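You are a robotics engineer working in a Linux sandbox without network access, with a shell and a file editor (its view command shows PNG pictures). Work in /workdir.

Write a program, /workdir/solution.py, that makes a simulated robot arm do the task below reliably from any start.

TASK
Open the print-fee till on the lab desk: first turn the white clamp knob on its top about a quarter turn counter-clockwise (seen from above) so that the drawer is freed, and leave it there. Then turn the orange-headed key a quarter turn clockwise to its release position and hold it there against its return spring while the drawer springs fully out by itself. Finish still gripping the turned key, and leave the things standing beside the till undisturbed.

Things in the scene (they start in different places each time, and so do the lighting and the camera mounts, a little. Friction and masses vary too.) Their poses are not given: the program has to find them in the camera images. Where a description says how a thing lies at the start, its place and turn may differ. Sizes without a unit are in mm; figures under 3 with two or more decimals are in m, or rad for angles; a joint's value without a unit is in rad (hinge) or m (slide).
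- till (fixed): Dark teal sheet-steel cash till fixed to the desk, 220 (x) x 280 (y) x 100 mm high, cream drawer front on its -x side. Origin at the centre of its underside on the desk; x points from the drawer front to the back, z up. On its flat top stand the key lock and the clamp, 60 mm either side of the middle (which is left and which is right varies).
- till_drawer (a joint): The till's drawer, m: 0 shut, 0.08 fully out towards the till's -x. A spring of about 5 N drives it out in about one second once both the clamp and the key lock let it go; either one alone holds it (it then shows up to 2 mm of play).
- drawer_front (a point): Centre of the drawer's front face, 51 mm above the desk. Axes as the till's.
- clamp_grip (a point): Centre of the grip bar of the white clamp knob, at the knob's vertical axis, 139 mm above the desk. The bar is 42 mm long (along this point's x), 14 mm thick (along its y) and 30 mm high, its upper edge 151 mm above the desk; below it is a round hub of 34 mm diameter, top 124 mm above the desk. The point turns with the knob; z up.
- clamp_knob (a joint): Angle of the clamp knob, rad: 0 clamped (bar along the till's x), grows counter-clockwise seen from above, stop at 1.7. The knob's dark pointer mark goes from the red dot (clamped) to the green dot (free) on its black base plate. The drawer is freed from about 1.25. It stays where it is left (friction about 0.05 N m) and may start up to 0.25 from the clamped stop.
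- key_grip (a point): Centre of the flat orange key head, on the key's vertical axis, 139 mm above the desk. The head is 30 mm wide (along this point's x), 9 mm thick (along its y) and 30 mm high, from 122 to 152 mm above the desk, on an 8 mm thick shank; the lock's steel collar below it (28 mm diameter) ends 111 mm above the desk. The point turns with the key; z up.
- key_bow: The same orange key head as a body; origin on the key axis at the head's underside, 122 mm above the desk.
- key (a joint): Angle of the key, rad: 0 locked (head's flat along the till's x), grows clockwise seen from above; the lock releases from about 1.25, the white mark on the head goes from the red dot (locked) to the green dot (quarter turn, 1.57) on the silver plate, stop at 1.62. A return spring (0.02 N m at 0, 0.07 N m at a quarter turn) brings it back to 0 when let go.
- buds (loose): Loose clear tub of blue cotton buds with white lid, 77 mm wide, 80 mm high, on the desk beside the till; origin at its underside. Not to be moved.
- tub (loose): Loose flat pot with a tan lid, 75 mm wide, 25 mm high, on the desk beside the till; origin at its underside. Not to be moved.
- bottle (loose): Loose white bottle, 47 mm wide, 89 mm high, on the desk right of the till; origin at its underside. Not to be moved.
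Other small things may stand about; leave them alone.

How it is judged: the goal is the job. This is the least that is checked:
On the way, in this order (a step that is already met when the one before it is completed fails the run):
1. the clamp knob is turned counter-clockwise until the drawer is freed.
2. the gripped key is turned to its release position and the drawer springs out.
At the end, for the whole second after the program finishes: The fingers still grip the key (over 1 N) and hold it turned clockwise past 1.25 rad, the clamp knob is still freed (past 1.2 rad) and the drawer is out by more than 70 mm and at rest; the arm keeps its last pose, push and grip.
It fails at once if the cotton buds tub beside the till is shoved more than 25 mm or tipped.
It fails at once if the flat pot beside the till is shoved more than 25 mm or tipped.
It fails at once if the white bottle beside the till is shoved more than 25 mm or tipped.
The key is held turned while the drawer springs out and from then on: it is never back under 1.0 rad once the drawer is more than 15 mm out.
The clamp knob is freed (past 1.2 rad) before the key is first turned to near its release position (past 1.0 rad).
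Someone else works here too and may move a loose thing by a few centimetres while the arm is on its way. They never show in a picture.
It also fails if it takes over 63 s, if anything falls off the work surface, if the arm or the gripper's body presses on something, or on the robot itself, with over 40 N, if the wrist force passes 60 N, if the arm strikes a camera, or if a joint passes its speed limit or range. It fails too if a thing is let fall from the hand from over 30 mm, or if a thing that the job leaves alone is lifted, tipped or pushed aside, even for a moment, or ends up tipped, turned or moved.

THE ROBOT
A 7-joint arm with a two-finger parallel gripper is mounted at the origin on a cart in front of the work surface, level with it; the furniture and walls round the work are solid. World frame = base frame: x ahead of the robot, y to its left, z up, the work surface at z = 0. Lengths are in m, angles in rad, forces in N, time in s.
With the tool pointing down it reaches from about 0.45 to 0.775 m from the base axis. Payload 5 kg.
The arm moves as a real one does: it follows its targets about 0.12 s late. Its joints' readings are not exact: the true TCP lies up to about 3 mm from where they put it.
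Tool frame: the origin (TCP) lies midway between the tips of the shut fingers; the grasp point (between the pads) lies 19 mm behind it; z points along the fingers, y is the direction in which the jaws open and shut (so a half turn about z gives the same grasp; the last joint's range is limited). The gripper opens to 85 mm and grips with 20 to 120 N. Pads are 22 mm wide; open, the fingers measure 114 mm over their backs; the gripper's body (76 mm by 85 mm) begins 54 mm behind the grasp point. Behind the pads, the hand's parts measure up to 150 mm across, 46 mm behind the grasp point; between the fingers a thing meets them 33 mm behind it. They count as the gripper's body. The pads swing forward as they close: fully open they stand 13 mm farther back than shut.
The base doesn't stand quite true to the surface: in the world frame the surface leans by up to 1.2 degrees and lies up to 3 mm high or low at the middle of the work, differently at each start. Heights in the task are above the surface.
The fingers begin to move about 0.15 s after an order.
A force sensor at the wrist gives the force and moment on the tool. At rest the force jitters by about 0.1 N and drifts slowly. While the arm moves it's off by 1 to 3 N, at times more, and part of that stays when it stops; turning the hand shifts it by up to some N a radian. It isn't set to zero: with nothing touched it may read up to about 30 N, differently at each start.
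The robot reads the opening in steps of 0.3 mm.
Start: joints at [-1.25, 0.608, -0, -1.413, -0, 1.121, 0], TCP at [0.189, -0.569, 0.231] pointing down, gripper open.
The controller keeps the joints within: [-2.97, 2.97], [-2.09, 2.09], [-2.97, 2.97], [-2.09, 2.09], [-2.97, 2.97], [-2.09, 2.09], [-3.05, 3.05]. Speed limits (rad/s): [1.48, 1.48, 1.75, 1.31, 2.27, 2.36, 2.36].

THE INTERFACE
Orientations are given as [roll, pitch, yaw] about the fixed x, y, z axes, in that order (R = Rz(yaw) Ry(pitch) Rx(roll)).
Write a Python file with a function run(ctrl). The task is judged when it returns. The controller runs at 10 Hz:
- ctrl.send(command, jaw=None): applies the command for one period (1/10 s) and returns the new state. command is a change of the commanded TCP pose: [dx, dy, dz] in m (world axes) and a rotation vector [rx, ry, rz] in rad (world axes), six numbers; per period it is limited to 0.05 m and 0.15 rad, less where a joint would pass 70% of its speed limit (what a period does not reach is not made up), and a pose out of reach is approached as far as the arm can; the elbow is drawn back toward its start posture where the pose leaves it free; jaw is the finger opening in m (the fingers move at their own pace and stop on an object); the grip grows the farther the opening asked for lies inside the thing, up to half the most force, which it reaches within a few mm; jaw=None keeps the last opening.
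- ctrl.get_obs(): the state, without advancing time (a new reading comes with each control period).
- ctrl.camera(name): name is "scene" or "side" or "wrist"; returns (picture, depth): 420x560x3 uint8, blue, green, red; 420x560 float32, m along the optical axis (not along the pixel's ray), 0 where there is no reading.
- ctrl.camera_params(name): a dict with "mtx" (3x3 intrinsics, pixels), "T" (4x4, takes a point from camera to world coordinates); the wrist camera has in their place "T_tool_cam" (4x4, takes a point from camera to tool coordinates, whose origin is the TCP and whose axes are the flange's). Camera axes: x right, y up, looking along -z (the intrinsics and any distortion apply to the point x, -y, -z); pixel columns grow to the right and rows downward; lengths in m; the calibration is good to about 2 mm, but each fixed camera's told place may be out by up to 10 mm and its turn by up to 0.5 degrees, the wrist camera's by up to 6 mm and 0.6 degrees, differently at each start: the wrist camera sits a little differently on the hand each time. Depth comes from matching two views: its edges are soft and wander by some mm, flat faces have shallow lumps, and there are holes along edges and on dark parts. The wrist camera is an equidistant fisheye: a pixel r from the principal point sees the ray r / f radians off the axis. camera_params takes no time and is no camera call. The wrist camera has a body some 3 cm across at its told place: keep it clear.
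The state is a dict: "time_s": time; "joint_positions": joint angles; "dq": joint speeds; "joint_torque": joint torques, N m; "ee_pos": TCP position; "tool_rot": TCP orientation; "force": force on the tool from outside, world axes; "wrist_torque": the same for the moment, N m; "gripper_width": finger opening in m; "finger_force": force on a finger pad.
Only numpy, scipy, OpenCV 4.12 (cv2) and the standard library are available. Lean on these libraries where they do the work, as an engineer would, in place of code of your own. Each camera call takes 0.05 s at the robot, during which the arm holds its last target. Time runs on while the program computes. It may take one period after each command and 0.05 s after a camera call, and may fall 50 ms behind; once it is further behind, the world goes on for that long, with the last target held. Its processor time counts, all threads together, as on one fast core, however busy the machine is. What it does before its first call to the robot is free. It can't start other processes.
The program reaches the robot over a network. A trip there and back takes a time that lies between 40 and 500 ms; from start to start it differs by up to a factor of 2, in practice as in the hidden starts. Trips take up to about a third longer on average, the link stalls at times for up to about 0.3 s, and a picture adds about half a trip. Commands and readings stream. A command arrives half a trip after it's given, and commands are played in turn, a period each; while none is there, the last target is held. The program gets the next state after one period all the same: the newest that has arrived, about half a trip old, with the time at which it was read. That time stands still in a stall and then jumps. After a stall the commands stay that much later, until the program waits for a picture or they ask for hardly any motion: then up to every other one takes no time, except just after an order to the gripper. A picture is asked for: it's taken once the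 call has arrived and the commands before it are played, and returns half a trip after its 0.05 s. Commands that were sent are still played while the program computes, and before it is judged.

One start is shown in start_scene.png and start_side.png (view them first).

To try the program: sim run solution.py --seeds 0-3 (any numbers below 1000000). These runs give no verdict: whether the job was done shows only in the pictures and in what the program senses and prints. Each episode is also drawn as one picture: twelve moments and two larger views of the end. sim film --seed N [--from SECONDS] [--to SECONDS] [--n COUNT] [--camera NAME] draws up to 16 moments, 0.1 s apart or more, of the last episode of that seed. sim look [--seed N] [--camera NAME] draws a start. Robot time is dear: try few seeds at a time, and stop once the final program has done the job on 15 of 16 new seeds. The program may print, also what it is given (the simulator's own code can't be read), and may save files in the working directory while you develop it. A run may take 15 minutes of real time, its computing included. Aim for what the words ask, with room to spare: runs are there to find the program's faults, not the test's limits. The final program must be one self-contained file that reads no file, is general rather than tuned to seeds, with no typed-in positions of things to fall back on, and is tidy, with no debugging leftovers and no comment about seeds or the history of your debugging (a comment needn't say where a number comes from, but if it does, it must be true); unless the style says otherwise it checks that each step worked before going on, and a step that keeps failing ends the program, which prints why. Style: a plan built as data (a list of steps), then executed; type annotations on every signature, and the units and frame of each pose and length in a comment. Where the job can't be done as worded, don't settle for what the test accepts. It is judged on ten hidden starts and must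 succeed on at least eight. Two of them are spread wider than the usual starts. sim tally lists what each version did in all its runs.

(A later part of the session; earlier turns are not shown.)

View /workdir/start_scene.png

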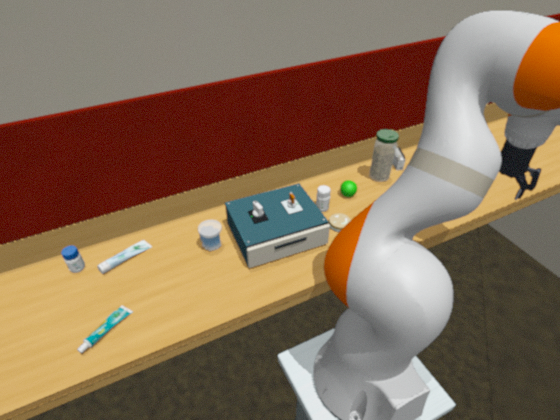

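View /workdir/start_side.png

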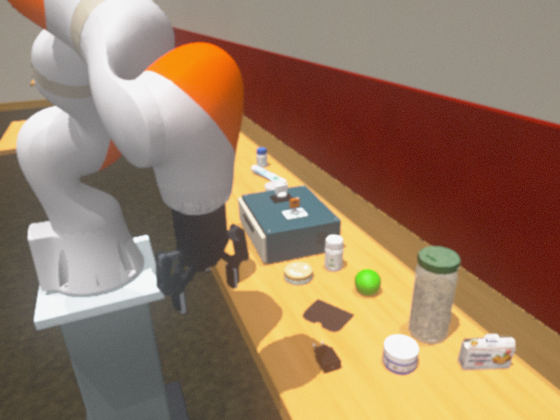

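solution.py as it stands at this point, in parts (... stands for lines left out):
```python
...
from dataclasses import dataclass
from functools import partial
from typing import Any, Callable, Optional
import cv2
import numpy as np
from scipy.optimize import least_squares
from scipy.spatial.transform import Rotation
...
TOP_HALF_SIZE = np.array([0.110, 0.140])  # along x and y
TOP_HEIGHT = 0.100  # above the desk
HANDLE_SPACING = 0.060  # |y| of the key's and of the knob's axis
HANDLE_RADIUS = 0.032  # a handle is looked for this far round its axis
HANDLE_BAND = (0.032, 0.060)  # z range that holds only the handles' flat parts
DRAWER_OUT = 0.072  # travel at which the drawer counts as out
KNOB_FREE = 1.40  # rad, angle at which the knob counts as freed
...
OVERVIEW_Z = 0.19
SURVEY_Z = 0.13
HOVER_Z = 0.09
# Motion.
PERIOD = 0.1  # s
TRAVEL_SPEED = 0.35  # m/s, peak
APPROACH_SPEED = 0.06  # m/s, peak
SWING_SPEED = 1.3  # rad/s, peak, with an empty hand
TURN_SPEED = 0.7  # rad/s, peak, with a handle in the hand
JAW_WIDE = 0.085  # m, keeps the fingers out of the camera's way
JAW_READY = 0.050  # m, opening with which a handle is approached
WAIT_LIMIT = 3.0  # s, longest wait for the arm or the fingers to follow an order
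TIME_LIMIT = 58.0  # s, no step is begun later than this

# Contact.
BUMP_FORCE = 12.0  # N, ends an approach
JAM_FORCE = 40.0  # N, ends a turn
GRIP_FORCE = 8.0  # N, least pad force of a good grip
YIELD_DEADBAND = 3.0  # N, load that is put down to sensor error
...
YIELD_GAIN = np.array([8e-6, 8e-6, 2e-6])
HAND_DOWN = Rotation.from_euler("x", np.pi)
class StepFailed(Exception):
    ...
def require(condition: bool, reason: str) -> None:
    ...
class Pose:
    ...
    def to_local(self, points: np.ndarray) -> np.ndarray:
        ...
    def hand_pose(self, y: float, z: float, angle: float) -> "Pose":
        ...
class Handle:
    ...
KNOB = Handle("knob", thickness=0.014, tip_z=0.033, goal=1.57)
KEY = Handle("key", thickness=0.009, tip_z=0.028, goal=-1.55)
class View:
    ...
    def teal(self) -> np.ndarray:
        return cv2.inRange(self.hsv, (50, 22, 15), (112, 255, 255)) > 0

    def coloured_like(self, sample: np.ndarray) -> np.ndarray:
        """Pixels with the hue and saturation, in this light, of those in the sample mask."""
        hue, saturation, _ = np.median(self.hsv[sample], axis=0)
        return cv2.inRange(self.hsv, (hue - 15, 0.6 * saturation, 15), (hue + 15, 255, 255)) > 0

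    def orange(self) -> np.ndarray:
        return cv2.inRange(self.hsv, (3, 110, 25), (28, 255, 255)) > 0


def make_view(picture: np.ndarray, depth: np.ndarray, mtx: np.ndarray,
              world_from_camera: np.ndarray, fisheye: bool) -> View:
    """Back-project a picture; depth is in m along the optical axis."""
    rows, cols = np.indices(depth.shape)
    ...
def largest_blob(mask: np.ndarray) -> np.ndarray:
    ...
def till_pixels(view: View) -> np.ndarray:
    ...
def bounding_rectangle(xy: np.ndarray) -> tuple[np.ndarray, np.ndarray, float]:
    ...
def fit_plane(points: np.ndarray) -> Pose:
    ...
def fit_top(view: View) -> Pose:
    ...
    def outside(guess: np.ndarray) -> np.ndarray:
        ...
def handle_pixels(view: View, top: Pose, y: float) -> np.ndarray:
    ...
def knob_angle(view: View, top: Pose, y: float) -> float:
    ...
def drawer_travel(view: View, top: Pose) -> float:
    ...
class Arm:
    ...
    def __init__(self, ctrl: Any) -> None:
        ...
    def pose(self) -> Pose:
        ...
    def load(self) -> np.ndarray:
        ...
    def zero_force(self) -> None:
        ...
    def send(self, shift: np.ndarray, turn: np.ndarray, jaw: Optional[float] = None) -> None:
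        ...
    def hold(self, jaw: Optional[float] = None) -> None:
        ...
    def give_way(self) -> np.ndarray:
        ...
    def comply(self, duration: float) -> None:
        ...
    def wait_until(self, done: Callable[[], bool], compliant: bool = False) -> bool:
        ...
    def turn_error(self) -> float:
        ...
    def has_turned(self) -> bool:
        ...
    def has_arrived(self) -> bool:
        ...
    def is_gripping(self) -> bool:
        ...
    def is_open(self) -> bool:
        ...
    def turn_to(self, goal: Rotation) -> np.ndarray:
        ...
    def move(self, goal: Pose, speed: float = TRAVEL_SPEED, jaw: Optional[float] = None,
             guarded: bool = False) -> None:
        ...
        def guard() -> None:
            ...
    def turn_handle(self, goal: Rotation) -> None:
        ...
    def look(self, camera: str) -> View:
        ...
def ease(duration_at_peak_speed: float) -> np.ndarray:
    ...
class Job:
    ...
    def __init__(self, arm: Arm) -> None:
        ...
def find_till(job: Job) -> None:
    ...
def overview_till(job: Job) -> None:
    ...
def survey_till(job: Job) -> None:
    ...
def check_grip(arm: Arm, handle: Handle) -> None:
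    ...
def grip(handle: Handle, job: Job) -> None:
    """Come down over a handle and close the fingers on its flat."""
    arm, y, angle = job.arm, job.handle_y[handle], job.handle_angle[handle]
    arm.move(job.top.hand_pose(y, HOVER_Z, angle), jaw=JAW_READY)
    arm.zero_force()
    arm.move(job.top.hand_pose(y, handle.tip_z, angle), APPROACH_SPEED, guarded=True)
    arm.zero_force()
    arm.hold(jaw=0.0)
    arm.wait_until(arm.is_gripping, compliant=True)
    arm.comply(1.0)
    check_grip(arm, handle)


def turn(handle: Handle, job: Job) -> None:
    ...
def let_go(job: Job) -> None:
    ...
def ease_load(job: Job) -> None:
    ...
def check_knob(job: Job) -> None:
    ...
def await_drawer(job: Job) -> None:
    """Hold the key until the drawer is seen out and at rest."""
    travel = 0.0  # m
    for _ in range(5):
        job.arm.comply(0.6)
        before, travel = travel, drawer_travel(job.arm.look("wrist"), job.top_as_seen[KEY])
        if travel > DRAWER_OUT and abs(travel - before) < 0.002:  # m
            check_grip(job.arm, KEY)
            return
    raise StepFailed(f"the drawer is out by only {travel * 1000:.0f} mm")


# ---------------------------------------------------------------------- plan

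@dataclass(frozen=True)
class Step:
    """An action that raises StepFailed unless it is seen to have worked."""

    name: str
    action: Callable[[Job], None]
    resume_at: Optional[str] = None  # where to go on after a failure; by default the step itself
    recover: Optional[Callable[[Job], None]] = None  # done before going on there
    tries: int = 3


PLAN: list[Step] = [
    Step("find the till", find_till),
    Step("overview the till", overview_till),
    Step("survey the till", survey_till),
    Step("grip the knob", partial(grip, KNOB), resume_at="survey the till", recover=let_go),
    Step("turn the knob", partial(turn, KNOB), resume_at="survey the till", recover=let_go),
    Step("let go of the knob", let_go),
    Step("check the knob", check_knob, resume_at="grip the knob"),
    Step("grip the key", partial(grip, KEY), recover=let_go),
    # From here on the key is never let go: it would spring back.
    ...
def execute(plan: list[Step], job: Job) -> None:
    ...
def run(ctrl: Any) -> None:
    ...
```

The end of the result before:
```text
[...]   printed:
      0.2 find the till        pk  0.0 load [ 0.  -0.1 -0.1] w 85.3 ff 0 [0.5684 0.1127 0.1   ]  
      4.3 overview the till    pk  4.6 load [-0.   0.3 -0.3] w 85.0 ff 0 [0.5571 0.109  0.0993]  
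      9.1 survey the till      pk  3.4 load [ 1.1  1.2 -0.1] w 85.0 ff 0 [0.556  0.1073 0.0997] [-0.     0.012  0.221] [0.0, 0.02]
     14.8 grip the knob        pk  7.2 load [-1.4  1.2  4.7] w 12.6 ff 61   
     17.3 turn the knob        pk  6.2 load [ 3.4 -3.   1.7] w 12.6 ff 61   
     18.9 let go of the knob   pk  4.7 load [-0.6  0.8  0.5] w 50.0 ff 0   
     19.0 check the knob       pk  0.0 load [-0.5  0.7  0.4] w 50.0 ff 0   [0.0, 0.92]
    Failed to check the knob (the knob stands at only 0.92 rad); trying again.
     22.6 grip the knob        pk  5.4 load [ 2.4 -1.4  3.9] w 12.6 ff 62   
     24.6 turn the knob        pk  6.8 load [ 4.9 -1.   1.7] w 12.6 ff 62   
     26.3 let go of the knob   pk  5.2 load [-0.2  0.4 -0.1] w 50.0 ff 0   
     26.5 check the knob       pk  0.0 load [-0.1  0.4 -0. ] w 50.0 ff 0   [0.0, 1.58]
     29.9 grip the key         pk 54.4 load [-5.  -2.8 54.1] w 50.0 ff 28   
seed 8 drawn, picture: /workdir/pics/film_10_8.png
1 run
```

```bash
cd /workdir; python3 - <<'E'
s=open('solution.py').read()
def R(a,b):
    global s
    assert s.count(a)==1,a
    s=s.replace(a,b)
R('''JAW_READY = 0.050  # m, opening with which a handle is approached
''','''JAW_READY = 0.055  # m, opening with which a handle is approached
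JAW_EASE = 0.008  # m, the fingers close slowly from this far outside a handle to as far inside
AIM_TOLERANCE = 0.013  # m, tool frame: largest |y| at which a handle may be seen before a descent
''')
R('''    arm.move(job.top.hand_pose(y, HOVER_Z, angle), jaw=JAW_READY)
    arm.zero_force()
''','''    arm.move(job.top.hand_pose(y, HOVER_Z, angle), jaw=JAW_READY)
    view = arm.look("wrist")
    miss = np.median(arm.pose().to_local(view.points[handle_pixels(view, job.top, y)])[:, 1])  # m, tool frame
    require(abs(miss) < AIM_TOLERANCE, f"the {handle.name} lies {abs(miss) * 1000:.0f} mm off the jaws' middle")
    arm.zero_force()
''')
R('''    arm.hold(jaw=0.0)
''','''    for opening in handle.thickness + np.linspace(JAW_EASE, -JAW_EASE, 12):  # m
        arm.send(arm.give_way(), np.zeros(3), float(opening))
''')
R('''"""Come down over a handle and close the fingers on its flat."""''','''"""See that a handle lies between the fingers, come down and close them on its flat."""''')
R('partial(grip, KEY), recover=let_go','partial(grip, KEY), resume_at="survey the till", recover=let_go')
open('solution.py','w').write(s)
E
sed -i 's/^    require(abs(miss) < AIM.*/&/' solution.py
mk(){ sed 's/^    require(abs(miss) < AIM.*/    print("      miss",round(miss*1e3,1))\n&/' solution.py | cat - dev/wrap.txt "$@" > dev/t.py; }
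mk dev/fault2.txt; sim run dev/t.py --seeds 8; mk dev/fault.txt; sim run dev/t.py --seeds 7
```

```text
seed 8: ran (58.82 s, 0.16 s of it while the program computed)
  peaks (forces smoothed over 0.04 s; joint_speed as a share of its limit): {'wrist_N': 9.71, 'joint_speed': 0.56}
  printed:
      0.2 find the till        pk  0.0 load [ 0.  -0.1 -0.1] w 85.3 ff 0 [0.5684 0.1127 0.1   ]  
      4.3 overview the till    pk  4.6 load [-0.   0.3 -0.3] w 85.0 ff 0 [0.5571 0.109  0.0993]  
      9.1 survey the till      pk  3.4 load [ 1.1  1.2 -0.1] w 85.0 ff 0 [0.556  0.1073 0.0997] [-0.     0.012  0.221] [0.0, 0.02]
          miss -3.1
     15.5 grip the knob        pk  7.0 load [-1.   1.2  4.5] w 12.6 ff 61   
     18.0 turn the knob        pk  6.4 load [ 3.7 -3.   1.1] w 12.6 ff 60   
     19.7 let go of the knob   pk  8.4 load [-0.3  0.8  0.8] w 55.1 ff 0   
     19.9 check the knob       pk  0.0 load [-0.2  0.7  0.5] w 55.1 ff 0   [0.0, 0.9]
    Failed to check the knob (the knob stands at only 0.90 rad); trying again.
          miss -2.8
     24.4 grip the knob        pk  5.6 load [ 1.5 -1.3  4.1] w 12.6 ff 61   
     26.5 turn the knob        pk  6.4 load [ 4.9 -1.3  1.5] w 12.6 ff 60   
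     28.3 let go of the knob   pk  5.2 load [-0.4  0.3  0.2] w 55.1 ff 0   
     28.5 check the knob       pk  0.0 load [-0.4  0.5  0.1] w 55.1 ff 0   [0.0, 1.57]
          miss 24.8
     30.9 grip the key         pk  1.8 load [-0.1 -0.6  0. ] w 55.1 ff 0   
    Failed to grip the key (the key lies 25 mm off the jaws' middle); trying again.
     37.6 survey the till      pk  3.2 load [-0.4  0.1  0.2] w 85.0 ff 0 [0.5558 0.1074 0.0997] [-0.     0.012  0.22 ] [0.0, 1.54]
          miss -1.9
     42.7 grip the knob        pk 13.3 load [4.  0.1 2.8] w 12.6 ff 61   
     43.6 turn the knob        pk  5.2 load [3.6 0.1 3.4] w 12.6 ff 61   
     45.3 let go of the knob   pk  9.4 load [-0.2 -0.3  0.4] w 55.1 ff 0   
     45.5 check the knob       pk  0.0 load [-0.3 -0.1  0.2] w 55.1 ff 0   [0.0, 1.57]
          miss -3.0
     51.9 grip the key         pk  5.4 load [-0.3 -0.9  3.9] w 7.8 ff 60   
     55.9 turn the key         pk  5.0 load [-2.  -2.2  2.1] w 7.8 ff 60   
          drawer 80.1
          drawer 80.0
     57.5 wait for the drawer  pk  3.7 load [-1.5 -2.1  2.1] w 7.8 ff 60   
    Done: the knob is freed, the key is held turned and the drawer is out.
    saved 6
seed 8 drawn, picture: /workdir/pics/film_11_8.png
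1 run
seed 7: ran (46.71 s, 0.07 s of it while the program computed)
  peaks (forces smoothed over 0.04 s; joint_speed as a share of its limit): {'wrist_N': 22.44, 'joint_speed': 0.51}
  printed:
      1.5 find the till        pk  0.3 load [0.  0.1 0.1] w 85.3 ff 0 [0.5718 0.1795 0.1   ]  
      6.8 overview the till    pk  3.2 load [-0.1  0.1 -0.2] w 85.0 ff 0 [0.5606 0.1831 0.1039]  
     14.4 survey the till      pk  2.5 load [-0.5 -0.2 -0. ] w 85.0 ff 0 [0.5605 0.1796 0.1021] [ 0.015 -0.003 -0.138] [0.0, 0.12]
          miss -4.8
     21.9 grip the knob        pk 16.9 load [-1.2 12.   5.4] w 12.6 ff 62   
     26.1 turn the knob        pk 12.1 load [-4.   5.4  4.3] w 12.6 ff 62   
     28.7 let go of the knob   pk  5.2 load [-0.3 -0.6  0.2] w 55.1 ff 0   
     30.0 check the knob       pk  0.6 load [-0.3 -0.4  0. ] w 55.1 ff 0   [0.0, 1.57]
          miss -4.8
     37.5 grip the key         pk 22.0 load [ 0.6 16.2  3. ] w 8.2 ff 59   
     41.9 turn the key         pk 16.5 load [-4.3 -1.  -0.2] w 8.2 ff 59   
          drawer 80.4
          drawer 80.6
     45.4 wait for the drawer  pk  3.3 load [-1.  -0.5 -2.3] w 8.2 ff 58   
    Done: the knob is freed, the key is held turned and the drawer is out.
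    saved 7
seed 7 drawn, picture: /workdir/pics/film_12_7.png
1 run
```

```bash
cd /workdir; sed -n '1,70p;325,470p' solution.py; sim run solution.py --seeds 1000-1007
```

```text
"""Open the till: free the clamp knob, then turn the key and hold it.

Lengths are in m, angles in rad, forces in N and times in s. Frames:
  world  the robot's base; z up, the desk near z = 0.
  tool   origin at the TCP; z along the fingers, the jaws move along y.
  top    origin at the middle of the till's top face; x from the drawer front
         to the back, z up. Angles about its z grow counter-clockwise.
"""
from dataclasses import dataclass
from functools import partial
from typing import Any, Callable, Optional

import cv2
import numpy as np
from scipy.optimize import least_squares
from scipy.spatial.transform import Rotation

# The till (m, top frame unless said otherwise).
TOP_HALF_SIZE = np.array([0.110, 0.140])  # along x and y
TOP_HEIGHT = 0.100  # above the desk
HANDLE_SPACING = 0.060  # |y| of the key's and of the knob's axis
HANDLE_RADIUS = 0.032  # a handle is looked for this far round its axis
HANDLE_BAND = (0.032, 0.060)  # z range that holds only the handles' flat parts
DRAWER_OUT = 0.072  # travel at which the drawer counts as out
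KNOB_FREE = 1.40  # rad, angle at which the knob counts as freed

# Heights of the TCP (m, top frame).
OVERVIEW_Z = 0.19
SURVEY_Z = 0.13
HOVER_Z = 0.09

# Motion.
PERIOD = 0.1  # s
TRAVEL_SPEED = 0.35  # m/s, peak
APPROACH_SPEED = 0.06  # m/s, peak
SWING_SPEED = 1.3  # rad/s, peak, with an empty hand
TURN_SPEED = 0.7  # rad/s, peak, with a handle in the hand
JAW_WIDE = 0.085  # m, keeps the fingers out of the camera's way
JAW_READY = 0.055  # m, opening with which a handle is approached
JAW_EASE = 0.008  # m, the fingers close slowly from this far outside a handle to as far inside
AIM_TOLERANCE = 0.013  # m, tool frame: largest |y| at which a handle may be seen before a descent
WAIT_LIMIT = 3.0  # s, longest wait for the arm or the fingers to follow an order
TIME_LIMIT = 58.0  # s, no step is begun later than this

# Contact.
BUMP_FORCE = 12.0  # N, ends an approach
JAM_FORCE = 40.0  # N, ends a turn
GRIP_FORCE = 8.0  # N, least pad force of a good grip
YIELD_DEADBAND = 3.0  # N, load that is put down to sensor error
# m per period and N along world x, y, z: low enough to be stable over a slow link,
# and lowest along z, where the arm is stiffest.
YIELD_GAIN = np.array([8e-6, 8e-6, 2e-6])

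HAND_DOWN = Rotation.from_euler("x", np.pi)


class StepFailed(Exception):
    """A step did not have the effect it was meant to have."""


def require(condition: bool, reason: str) -> None:
    if not condition:
        raise StepFailed(reason)


@dataclass(frozen=True)
class Pose:
    """Place (m) and orientation of a frame, in the world frame."""

    position: np.ndarray
        """Turn the hand to goal (world frame), giving way to the handle's fixed axis."""
        turn = self.turn_to(goal)
        for share in ease(np.linalg.norm(turn) / TURN_SPEED):
            require(np.linalg.norm(self.load()) < JAM_FORCE, "the handle jams")
            self.send(self.give_way(), turn * share)
        require(self.wait_until(self.has_turned, compliant=True), "the hand did not finish the turn")

    def look(self, camera: str) -> View:
        """Take a picture; the arm must be at rest for the wrist camera."""
        picture, depth = self.ctrl.camera(camera)
        params = self.ctrl.camera_params(camera)
        self.state = self.ctrl.get_obs()
        if camera != "wrist":
            return make_view(picture, depth, params["mtx"], params["T"], fisheye=False)
        tool, world_from_tool = self.pose(), np.eye(4)
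        world_from_tool[:3, :3], world_from_tool[:3, 3] = tool.rotation.as_matrix(), tool.position
        return make_view(picture, depth, params["mtx"], world_from_tool @ params["T_tool_cam"], fisheye=True)


def ease(duration_at_peak_speed: float) -> np.ndarray:
    """Each period's share of a smooth move that would take this long (s) at its peak speed."""
    periods = max(2, int(np.ceil(1.5 * duration_at_peak_speed / PERIOD)))
    t = np.linspace(0.0, 1.0, periods + 1)
    return np.diff(3 * t**2 - 2 * t**3)


# --------------------------------------------------------------------- steps

class Job:
    """The arm and what has been found out about the till so far."""

    def __init__(self, arm: Arm) -> None:
        self.arm = arm
        self.top: Optional[Pose] = None  # the top frame, in the world frame
        # The same as the wrist camera places it, with its mount's error, when the
        # hand is turned as it is at the end of each handle's turn.
        self.top_as_seen: dict[Handle, Pose] = {}
        self.handle_y: dict[Handle, float] = {}  # m, top frame
        self.handle_angle: dict[Handle, float] = {}  # rad, top frame


def find_till(job: Job) -> None:
    """Place the till roughly, with the fixed camera whose view best fits its size."""
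    sightings = []
    for camera in ("scene", "side"):
        view = job.arm.look(camera)
        try:
            sightings.append(bounding_rectangle(view.points[till_pixels(view)][:, :2]))
        except StepFailed:
            continue
    require(bool(sightings), "neither fixed camera sees the till")
    misfits = [np.linalg.norm(sides - 2 * TOP_HALF_SIZE) for _, sides, _ in sightings]
    centre, sides, _ = sightings[int(np.argmin(misfits))]  # m, world frame
    require(sides[0] > 0.10 and sides[1] < 0.45, "the teal thing in view is not of the till's size")
    job.top = Pose(np.array([*centre, TOP_HEIGHT]), Rotation.identity())


def overview_till(job: Job) -> None:
    """Go high above the till and fit its top from there."""
    job.arm.move(job.top.hand_pose(0.0, OVERVIEW_Z, -np.pi / 2), jaw=JAW_WIDE)
    view = job.arm.look("wrist")
    centre, _, _ = bounding_rectangle(view.points[till_pixels(view)][:, :2])  # m, world frame
    job.top = Pose(np.array([*centre, TOP_HEIGHT]), job.top.rotation)  # a better place for a retry
    job.top = fit_top(view)


def survey_till(job: Job) -> None:
    """Measure the top from one place with the hand turned both ways, so that the
    error of the camera's mount cancels, and tell the key from the knob."""
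    views = []
    for angle in (-np.pi / 2, np.pi / 2):
        job.arm.move(job.top.hand_pose(0.0, SURVEY_Z, angle), jaw=JAW_WIDE)
        views.append(job.arm.look("wrist"))
    tops = [fit_top(view) for view in views]
    require(np.linalg.norm(tops[0].position - tops[1].position) < 0.025  # m
            and (tops[0].rotation * tops[1].rotation.inv()).magnitude() < 0.05,  # rad
            "the two views of the till disagree")
    position = (tops[0].position + tops[1].position) / 2  # m, world frame
    # The mount's error in height does not cancel, so the till's known height counts as much.
    position[2] = (position[2] + TOP_HEIGHT) / 2
    job.top = Pose(position, Rotation.concatenate([top.rotation for top in tops]).mean())
    job.top_as_seen = {KEY: tops[0], KNOB: tops[1]}

    # Each view looks straight down on one handle.
    sides = (-HANDLE_SPACING, HANDLE_SPACING)  # m, y in the top frame
    orange = [view.orange()[handle_pixels(view, top, y)].mean() for view, top, y in zip(views, tops, sides)]
    key, knob = int(np.argmax(orange)), int(np.argmin(orange))
    require(orange[key] - orange[knob] > 0.2, "cannot tell the key from the knob")
    job.handle_y = {KEY: sides[key], KNOB: sides[knob]}
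    job.handle_angle = {KEY: 0.0, KNOB: max(0.0, knob_angle(views[knob], tops[knob], sides[knob]))}


def check_grip(arm: Arm, handle: Handle) -> None:
    width, force = arm.state["gripper_width"], arm.state["finger_force"]  # m, N
    require(abs(width - handle.thickness) < 0.004 and arm.is_gripping(),
            f"the {handle.name} is not gripped (opening {width * 1000:.1f} mm, {force:.0f} N)")


def grip(handle: Handle, job: Job) -> None:
    """See that a handle lies between the fingers, come down and close them on its flat."""
    arm, y, angle = job.arm, job.handle_y[handle], job.handle_angle[handle]
    arm.move(job.top.hand_pose(y, HOVER_Z, angle), jaw=JAW_READY)
    view = arm.look("wrist")
    miss = np.median(arm.pose().to_local(view.points[handle_pixels(view, job.top, y)])[:, 1])  # m, tool frame
    require(abs(miss) < AIM_TOLERANCE, f"the {handle.name} lies {abs(miss) * 1000:.0f} mm off the jaws' middle")
    arm.zero_force()
    arm.move(job.top.hand_pose(y, handle.tip_z, angle), APPROACH_SPEED, guarded=True)
    arm.zero_force()
    for opening in handle.thickness + np.linspace(JAW_EASE, -JAW_EASE, 12):  # m
        arm.send(arm.give_way(), np.zeros(3), float(opening))
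    arm.wait_until(arm.is_gripping, compliant=True)
    arm.comply(1.0)
    check_grip(arm, handle)


def turn(handle: Handle, job: Job) -> None:
    """Turn a gripped handle to its goal."""
    job.arm.turn_handle(job.top.hand_pose(0.0, 0.0, handle.goal).rotation)
    job.arm.comply(0.5)
    check_grip(job.arm, handle)


def let_go(job: Job) -> None:
    """Open the fingers and rise clear of the handles."""
    arm = job.arm
    arm.hold(jaw=JAW_READY)
    require(arm.wait_until(arm.is_open), "the fingers do not open")
    rise = max(0.0, HOVER_Z - job.top.to_local(arm.target.position)[2])  # m, top frame
    arm.move(Pose(arm.target.position + job.top.rotation.apply([0.0, 0.0, rise]), arm.target.rotation),
             2 * APPROACH_SPEED)


def ease_load(job: Job) -> None:
    """Keep the grip and let the load on the handle die down."""
    job.arm.comply(1.5)


def check_knob(job: Job) -> None:
    """See that the knob has stayed at its free position."""
    angle = knob_angle(job.arm.look("wrist"), job.top_as_seen[KNOB], job.handle_y[KNOB])
    job.handle_angle[KNOB] = angle
    require(angle > KNOB_FREE, f"the knob stands at only {angle:.2f} rad")


def await_drawer(job: Job) -> None:
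    """Hold the key until the drawer is seen out and at rest."""
seed 1000: ran (34.67 s, 0.16 s of it while the program computed)
  peaks (forces smoothed over 0.04 s; joint_speed as a share of its limit): {'wrist_N': 6.9, 'joint_speed': 0.51}
  printed:
    Done: the knob is freed, the key is held turned and the drawer is out.
seed 1001: ran (33.79 s, 0.15 s of it while the program computed)
  peaks (forces smoothed over 0.04 s; joint_speed as a share of its limit): {'wrist_N': 6.15, 'joint_speed': 0.52}
  printed:
    Done: the knob is freed, the key is held turned and the drawer is out.
seed 1002: ran (33.38 s, 0.13 s of it while the program computed)
  peaks (forces smoothed over 0.04 s; joint_speed as a share of its limit): {'wrist_N': 7.89, 'joint_speed': 0.54}
  printed:
    Done: the knob is freed, the key is held turned and the drawer is out.
seed 1003: ran (33.53 s, 0.16 s of it while the program computed)
  peaks (forces smoothed over 0.04 s; joint_speed as a share of its limit): {'wrist_N': 5.21, 'joint_speed': 0.5}
  printed:
    Done: the knob is freed, the key is held turned and the drawer is out.
seed 1004: ran (34.53 s, 0.06 s of it while the program computed)
  peaks (forces smoothed over 0.04 s; joint_speed as a share of its limit): {'wrist_N': 6.51, 'joint_speed': 0.53}
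  printed:
    Done: the knob is freed, the key is held turned and the drawer is out.
seed 1005: ran (34.87 s, 0.07 s of it while the program computed)
  peaks (forces smoothed over 0.04 s; joint_speed as a share of its limit): {'wrist_N': 8.42, 'joint_speed': 0.55}
  printed:
    Done: the knob is freed, the key is held turned and the drawer is out.
seed 1006: ran (35.38 s, 0.07 s of it while the program computed)
  peaks (forces smoothed over 0.04 s; joint_speed as a share of its limit): {'wrist_N': 10.55, 'joint_speed': 0.51}
  printed:
    Done: the knob is freed, the key is held turned and the drawer is out.
seed 1007: ran (34.99 s, 0.12 s of it while the program computed)
  peaks (forces smoothed over 0.04 s; joint_speed as a share of its limit): {'wrist_N': 8.64, 'joint_speed': 0.55}
  printed:
    Done: the knob is freed, the key is held turned and the drawer is out.
seed 1000 drawn, picture: /workdir/pics/film_20_1000.png
seed 1001 drawn, picture: /workdir/pics/film_20_1001.png
seed 1002 drawn, picture: /workdir/pics/film_20_1002.png
seed 1003 drawn, picture: /workdir/pics/film_20_1003.png
seed 1004 drawn, picture: /workdir/pics/film_20_1004.png
seed 1005 drawn, picture: /workdir/pics/film_20_1005.png
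seed 1006 drawn, picture: /workdir/pics/film_20_1006.png
seed 1007 drawn, picture: /workdir/pics/film_20_1007.png
8 run
```

```bash
cd /workdir; sim run solution.py --seeds 1008-1015 | grep -v -e drawn -e printed; sim tally; python3 -c "
import cv2,numpy as np,glob
I=[cv2.resize(cv2.imread(glob.glob(f'pics/film_*_{s}.png')[0])[675:],None,fx=.55,fy=.55,interpolation=3) for s in range(1000,1016)]
I+= [I[0]*0]*2
cv2.imwrite('dev/m.png',np.vstack([np.hstack(I[i:i+3]) for i in range(0,18,3)]))"
```

View /workdir/dev/m.png

```text
seed 1008: ran (34.72 s, 0.12 s of it while the program computed)
  peaks (forces smoothed over 0.04 s; joint_speed as a share of its limit): {'wrist_N': 7.83, 'joint_speed': 0.54}
    Done: the knob is freed, the key is held turned and the drawer is out.
seed 1009: ran (32.86 s, 0.12 s of it while the program computed)
  peaks (forces smoothed over 0.04 s; joint_speed as a share of its limit): {'wrist_N': 6.84, 'joint_speed': 0.55}
    Done: the knob is freed, the key is held turned and the drawer is out.
seed 1010: ran (33.72 s, 0.12 s of it while the program computed)
  peaks (forces smoothed over 0.04 s; joint_speed as a share of its limit): {'wrist_N': 7.3, 'joint_speed': 0.54}
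    Done: the knob is freed, the key is held turned and the drawer is out.
seed 1011: ran (34.77 s, 0.12 s of it while the program computed)
  peaks (forces smoothed over 0.04 s; joint_speed as a share of its limit): {'wrist_N': 8.04, 'joint_speed': 0.53}
    Done: the knob is freed, the key is held turned and the drawer is out.
seed 1012: ran (34.43 s, 0.12 s of it while the program computed)
  peaks (forces smoothed over 0.04 s; joint_speed as a share of its limit): {'wrist_N': 6.65, 'joint_speed': 0.54}
    Done: the knob is freed, the key is held turned and the drawer is out.
seed 1013: ran (32.77 s, 0.07 s of it while the program computed)
  peaks (forces smoothed over 0.04 s; joint_speed as a share of its limit): {'wrist_N': 9.66, 'joint_speed': 0.5}
    Done: the knob is freed, the key is held turned and the drawer is out.
seed 1014: ran (33.15 s, 0.06 s of it while the program computed)
  peaks (forces smoothed over 0.04 s; joint_speed as a share of its limit): {'wrist_N': 7.35, 'joint_speed': 0.54}
    Done: the knob is freed, the key is held turned and the drawer is out.
seed 1015: ran (43.92 s, 0.2 s of it while the program computed)
  peaks (forces smoothed over 0.04 s; joint_speed as a share of its limit): {'wrist_N': 8.53, 'joint_speed': 0.51}
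    Failed to survey the till (cannot tell the key from the knob); trying again.
    Done: the knob is freed, the key is held turned and the drawer is out.
8 run
version 1, dev/cap.py: 1 runs, on seeds 0; peak wrist force 0 N, highest fall 0 mm, largest shift of a thing to be left alone 0 mm
version 2, dev/cap2.py: 2 runs, on seeds 3,5; peak wrist force 3 N, highest fall 0 mm, largest shift of a thing to be left alone 0 mm
version 3, dev/t.py: 1 runs, on seeds 5; peak wrist force 8 N, highest fall 0 mm, largest shift of a thing to be left alone 0 mm
version 4, dev/t.py: 4 runs, on seeds 2-4,6; peak wrist force 10 N, highest fall 0 mm, largest shift of a thing to be left alone 0 mm
version 5, dev/t.py: 1 runs, on seeds 7; peak wrist force 24 N, highest fall 0 mm, largest shift of a thing to be left alone 0 mm
version 6, dev/t.py: 1 runs, on seeds 8; peak wrist force 68 N, highest fall 0 mm, largest shift of a thing to be left alone 0 mm
version 7, dev/t.py: 1 runs, on seeds 8; peak wrist force 10 N, highest fall 0 mm, largest shift of a thing to be left alone 0 mm
version 8, dev/t.py: 1 runs, on seeds 7; peak wrist force 22 N, highest fall 0 mm, largest shift of a thing to be left alone 0 mm
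version 9, solution.py as it stands: 16 runs, on seeds 1000-1015; peak wrist force 11 N, highest fall 0 mm, largest shift of a thing to be left alone 0 mm
```

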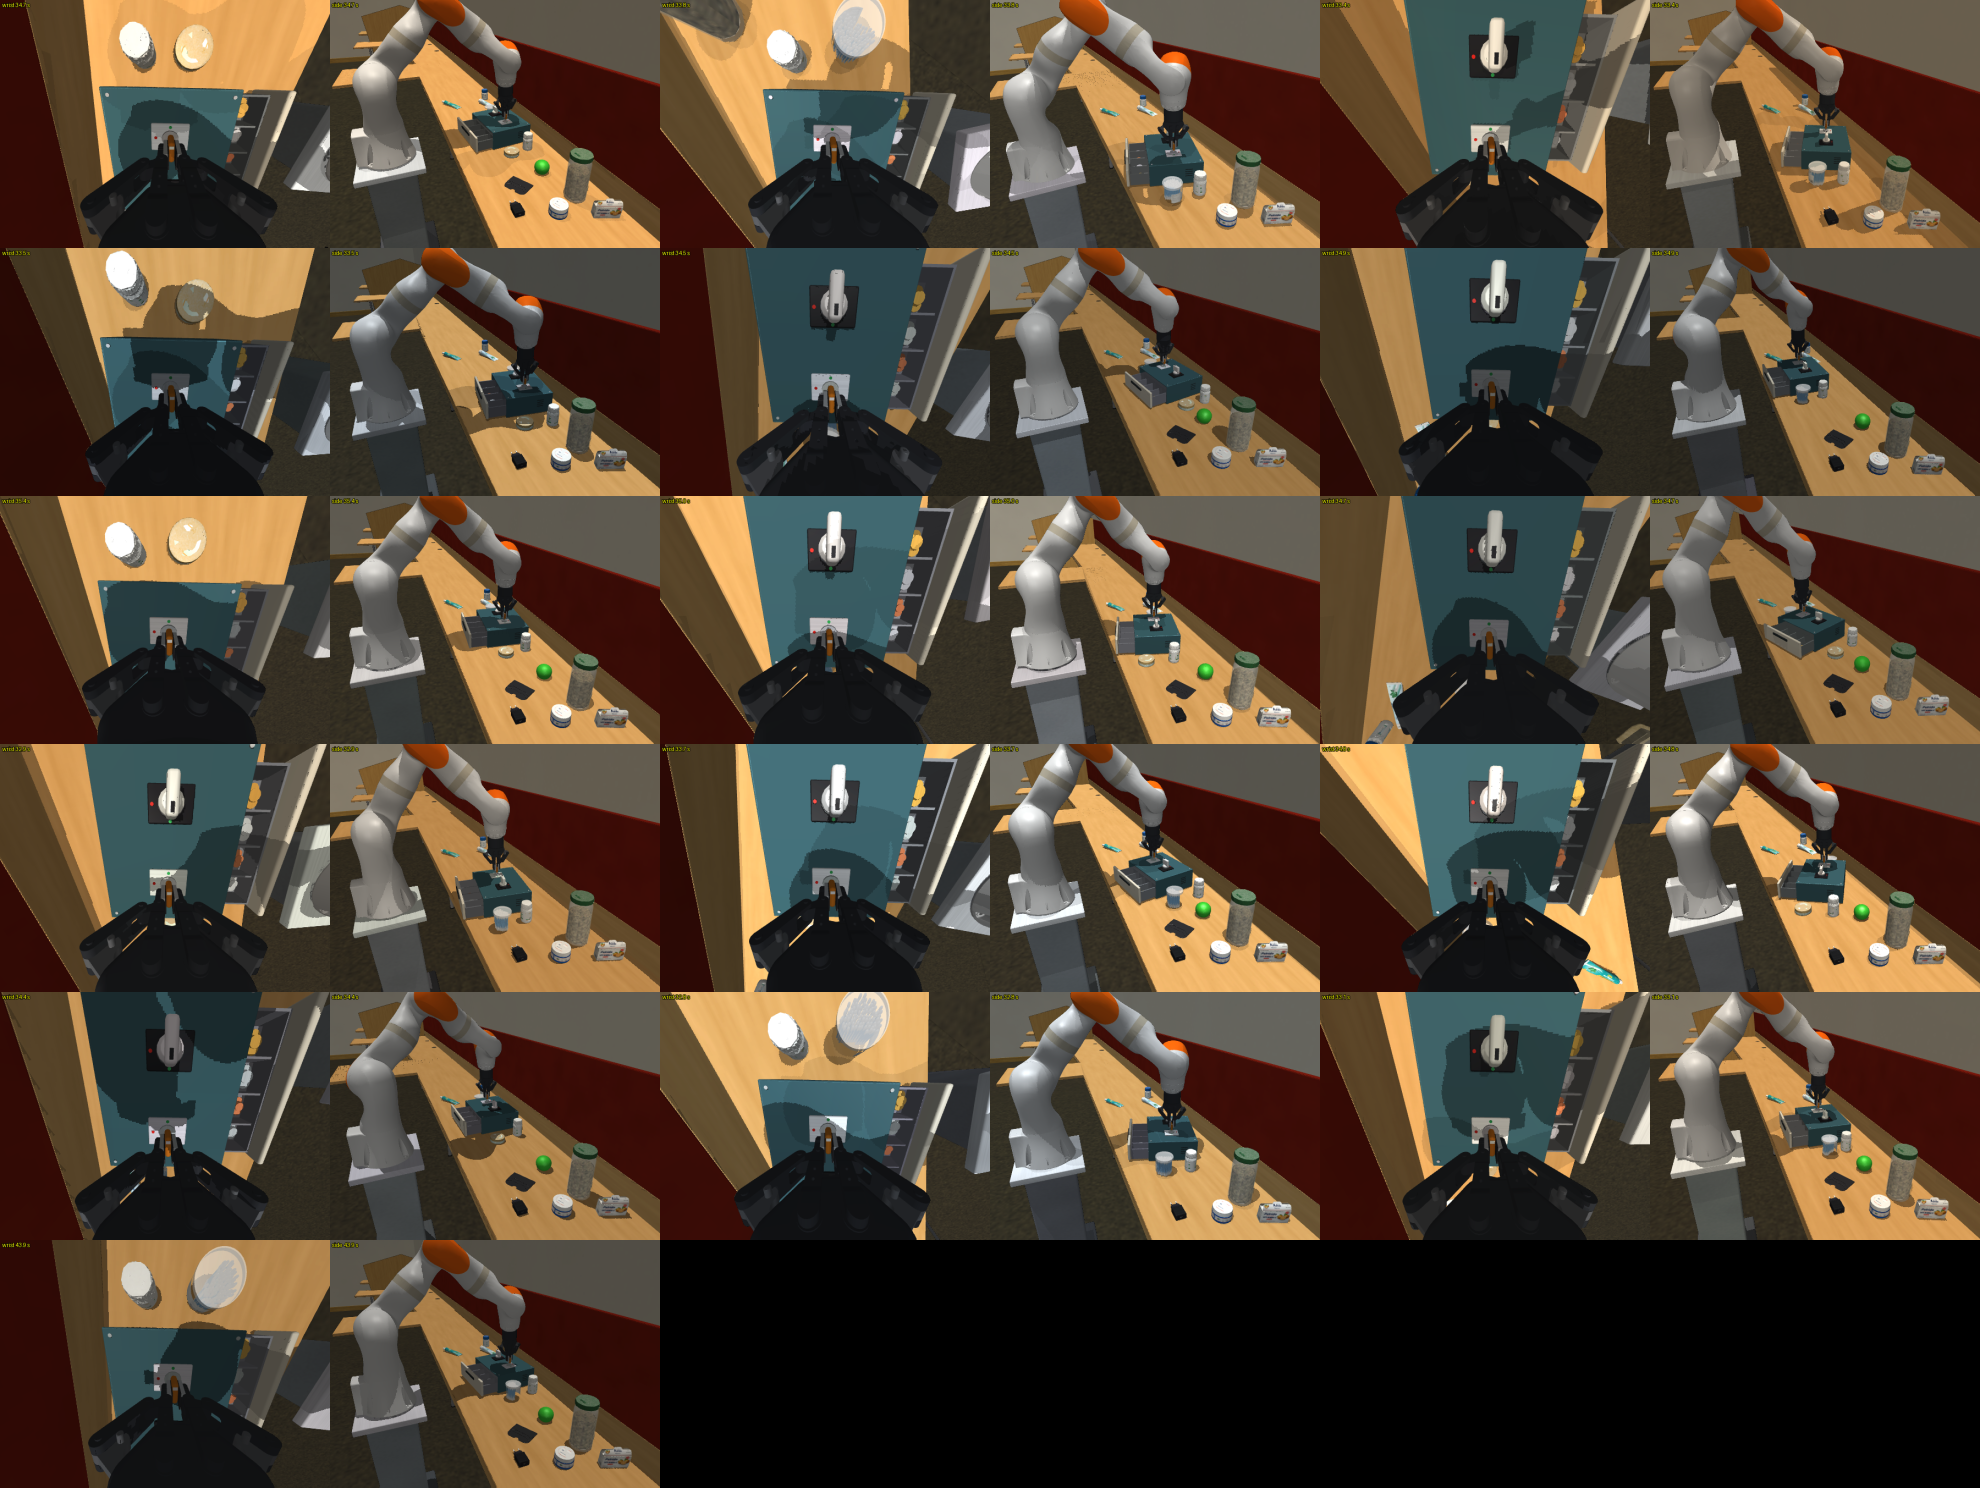

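```bash
cd /workdir; (cat solution.py dev/wrap.txt; echo 'del PLAN[3:]') > dev/t.py; sim run dev/t.py --seeds 1015; cat > dev/f.py <<'E'
import sys;sys.path.insert(0,'/workdir')
from solution import *
import pickle,glob
ims=[]
for f in sorted(glob.glob('dev/r_*.pkl')):
  d=pickle.load(open(f,'rb'));print(f)
  W=[p for p in d['pics'] if p[0]=='wrist'][1:(5 if f.endswith('_8.pkl') else 3)]
  for n,(im,dp),p,o in W:
    T=np.eye(4);T[:3,:3]=Rotation.from_euler('xyz',o['tool_rot']).as_matrix();T[:3,3]=o['ee_pos']
    v=make_view(im,dp,p['mtx'],T@p['T_tool_cam'],True);t=fit_top(v);s=''
    for y in(-.06,.06):
        m=handle_pixels(v,t,y);s+=f' | n {m.sum()} or {v.orange()[m].mean():.2f} hsv {np.median(v.hsv[m],axis=0)}'
    print(s)
    if f.endswith('_8.pkl'):ims.append(im)
cv2.imwrite('dev/m.png',np.hstack(ims[:3]))
E
python3 dev/f.py
```

View /workdir/dev/m.png

```text
seed 1015: ran (19.38 s, 0.21 s of it while the program computed)
  peaks (forces smoothed over 0.04 s; joint_speed as a share of its limit): {'wrist_N': 2.88, 'joint_speed': 0.51}
  printed:
      0.3 find the till        pk  0.0 load [-0.1  0.   0.1] w 85.3 ff 0 [0.6063 0.0432 0.1   ]  
      4.4 overview the till    pk  4.2 load [ 0.  -0.4 -0. ] w 85.0 ff 0 [0.5993 0.049  0.1028]  
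      9.4 survey the till      pk  2.8 load [-0.8 -0.1 -0.2] w 85.0 ff 0 [0.6034 0.049  0.1014] [ 0.008 -0.011  0.103] []
    Failed to survey the till (cannot tell the key from the knob); trying again.
     18.0 survey the till      pk  2.0 load [-0.9  0.1  0.1] w 85.0 ff 0 [0.6032 0.049  0.1013] [ 0.008 -0.01   0.102] [0.0, 0.09]
    Done: the knob is freed, the key is held turned and the drawer is out.
    saved 8
seed 1015 drawn, picture: /workdir/pics/film_29_1015.png
1 run
dev/r_0.pkl
 | n 1218 or 0.00 hsv [ 12.   1. 246.] | n 651 or 0.89 hsv [ 13. 169.  96.]
 | n 1190 or 0.00 hsv [ 12.  10. 206.] | n 512 or 0.80 hsv [ 13. 174. 161.]
dev/r_1.pkl
 | n 546 or 0.82 hsv [ 14. 166. 137.] | n 1110 or 0.00 hsv [ 30.   12.  180.5]
 | n 614 or 0.90 hsv [ 14. 167. 126.] | n 1215 or 0.00 hsv [ 30.   2. 245.]
dev/r_2.pkl
 | n 550 or 0.80 hsv [ 13. 151. 135.] | n 1107 or 0.00 hsv [ 18.   8. 185.]
 | n 607 or 0.88 hsv [ 13. 146. 100.] | n 1183 or 0.00 hsv [ 90.   2. 240.]
dev/r_3.pkl
 | n 490 or 0.86 hsv [ 14. 172. 207.] | n 1199 or 0.00 hsv [ 30.   8. 164.]
 | n 631 or 0.89 hsv [ 13. 176. 160.] | n 1235 or 0.00 hsv [ 30.   4. 237.]
dev/r_4.pkl
 | n 1266 or 0.00 hsv [ 30.   3. 218.] | n 694 or 0.88 hsv [ 14. 174. 100.]
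 | n 1137 or 0.00 hsv [ 30.   5. 144.] | n 520 or 0.83 hsv [ 14.  177.5 176. ]
dev/r_5.pkl
 | n 540 or 0.84 hsv [ 14. 168. 106.] | n 1120 or 0.00 hsv [ 18.   7. 144.]
 | n 668 or 0.85 hsv [ 14. 168.  96.] | n 1278 or 0.00 hsv [ 17.5   6.  193. ]
dev/r_6.pkl
 | n 1236 or 0.00 hsv [ 21.  32. 195.] | n 652 or 0.88 hsv [ 13. 173. 111.]
 | n 1170 or 0.00 hsv [ 20.  32. 139.] | n 545 or 0.82 hsv [ 13. 178. 198.]
dev/r_7.pkl
 | n 540 or 0.84 hsv [ 14. 168. 106.] | n 1120 or 0.00 hsv [ 18.   7. 144.]
 | n 668 or 0.85 hsv [ 14. 168.  96.] | n 1278 or 0.00 hsv [ 17.5   6.  193. ]
dev/r_8.pkl
 | n 592 or 0.18 hsv [ 12.  93. 159.] | n 1105 or 0.00 hsv [ 15.   5. 168.]
 | n 623 or 0.80 hsv [ 12. 118. 138.] | n 1237 or 0.00 hsv [ 15.   2. 241.]
 | n 600 or 0.24 hsv [ 11.  95. 163.] | n 1145 or 0.00 hsv [ 15.   3. 163.]
 | n 656 or 0.66 hsv [ 12. 114. 138.] | n 1263 or 0.00 hsv [ 15.   2. 238.]
```

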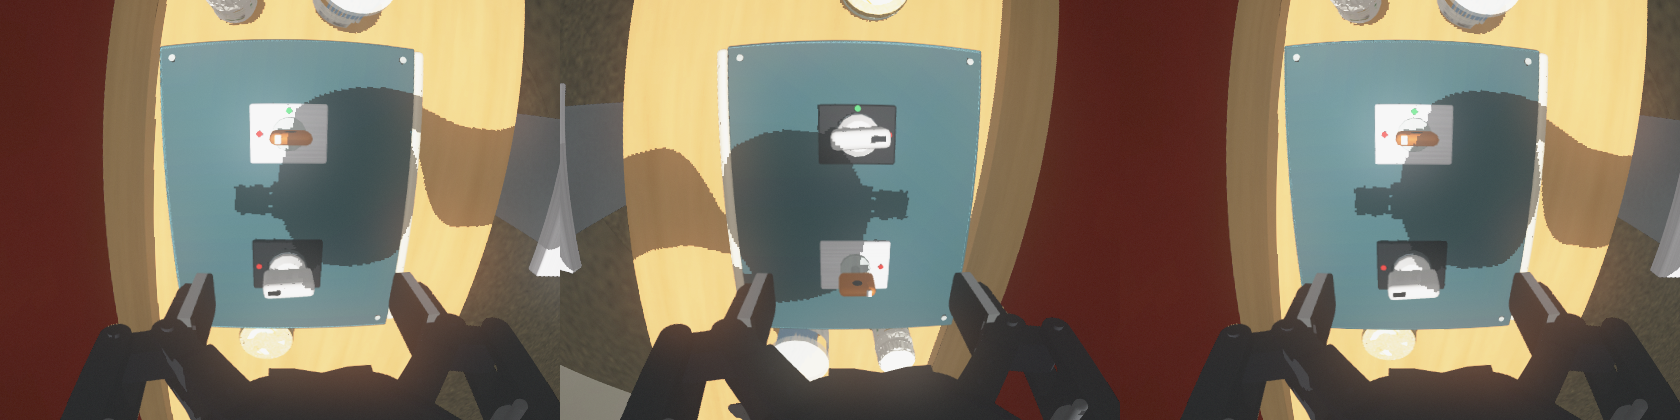

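```bash
cd /workdir; python3 - <<'E'
s=open('solution.py').read()
def R(a,b):
    global s
    assert s.count(a)==1,a
    s=s.replace(a,b)
R('''    def orange(self) -> np.ndarray:
        return cv2.inRange(self.hsv, (3, 110, 25), (28, 255, 255)) > 0
''','''    def saturation(self, sample: np.ndarray) -> float:
        """Median saturation (0 to 255) of the pixels in the sample mask."""
        return float(np.median(self.hsv[sample][:, 1]))
''')
R('''    # Each view looks straight down on one handle.
''','''    # Each view looks straight down on one handle. Glare can pale the orange key, but it
    # stays more strongly coloured than the white knob.
''')
R('''    orange = [view.orange()[handle_pixels(view, top, y)].mean() for view, top, y in zip(views, tops, sides)]
    key, knob = int(np.argmax(orange)), int(np.argmin(orange))
    require(orange[key] - orange[knob] > 0.2, "cannot tell the key from the knob")
''','''    colour = [view.saturation(handle_pixels(view, top, y)) for view, top, y in zip(views, tops, sides)]
    key, knob = int(np.argmax(colour)), int(np.argmin(colour))
    require(colour[key] - colour[knob] > 20, "cannot tell the key from the knob")
''')
open('solution.py','w').write(s)
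E
cat > dev/g.py <<'E'
import sys;sys.path.insert(0,'/workdir')
from solution import *
import pickle,glob
np.set_printoptions(precision=1,suppress=True,linewidth=170)
for f in sorted(glob.glob('dev/r_*.pkl')):
  d=pickle.load(open(f,'rb'));s=f
  W=[p for p in d['pics'] if p[0]=='wrist'][1:3];base=None
  for g in (0,.3,.6):
    c=[];P=[]
    for (n,(im,dp),p,o),y in zip(W,(-.06,.06)):
      im=np.uint8(np.clip(im+g*cv2.GaussianBlur(np.float32(im)*(im.max(2,keepdims=True)>225),(0,0),15),0,255))
      T=np.eye(4);T[:3,:3]=Rotation.from_euler('xyz',o['tool_rot']).as_matrix();T[:3,3]=o['ee_pos']
      v=make_view(im,dp,p['mtx'],T@p['T_tool_cam'],True)
      try: t=fit_top(v);c.append(v.saturation(handle_pixels(v,t,y)));P.append(t.position)
      except StepFailed as e: c.append(-1);P.append(np.full(3,np.nan))
    P=np.mean(P,0);base=P if base is None else base
    s+=f' | {c} {np.linalg.norm(P-base)*1e3:.1f}mm'
  print(s)
E
python3 dev/g.py
```

```text
dev/r_0.pkl | [1.0, 174.0] 0.0mm | [0.0, 173.0] 0.1mm | [0.0, 172.0] 0.4mm
dev/r_1.pkl | [166.0, 2.0] 0.0mm | [166.0, 0.0] 0.0mm | [166.0, 0.0] 0.0mm
dev/r_2.pkl | [151.0, 2.0] 0.0mm | [151.0, -1] nanmm | [-1, -1] nanmm
dev/r_3.pkl | [172.0, 4.0] 0.0mm | [142.0, 1.0] 0.1mm | [-1, 0.0] nanmm
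dev/r_4.pkl | [3.0, 177.5] 0.0mm | [3.0, 177.5] 0.0mm | [3.0, 177.5] 0.0mm
dev/r_5.pkl | [168.0, 6.0] 0.0mm | [163.0, 6.0] 0.0mm | [158.0, 6.0] 2.4mm
dev/r_6.pkl | [32.0, 178.0] 0.0mm | [32.0, 141.0] 0.0mm | [32.0, -1] nanmm
dev/r_7.pkl | [168.0, 6.0] 0.0mm | [163.0, 6.0] 0.0mm | [158.0, 6.0] 2.4mm
dev/r_8.pkl | [93.0, 2.0] 0.0mm | [-1, -1] nanmm | [-1, -1] nanmm
```

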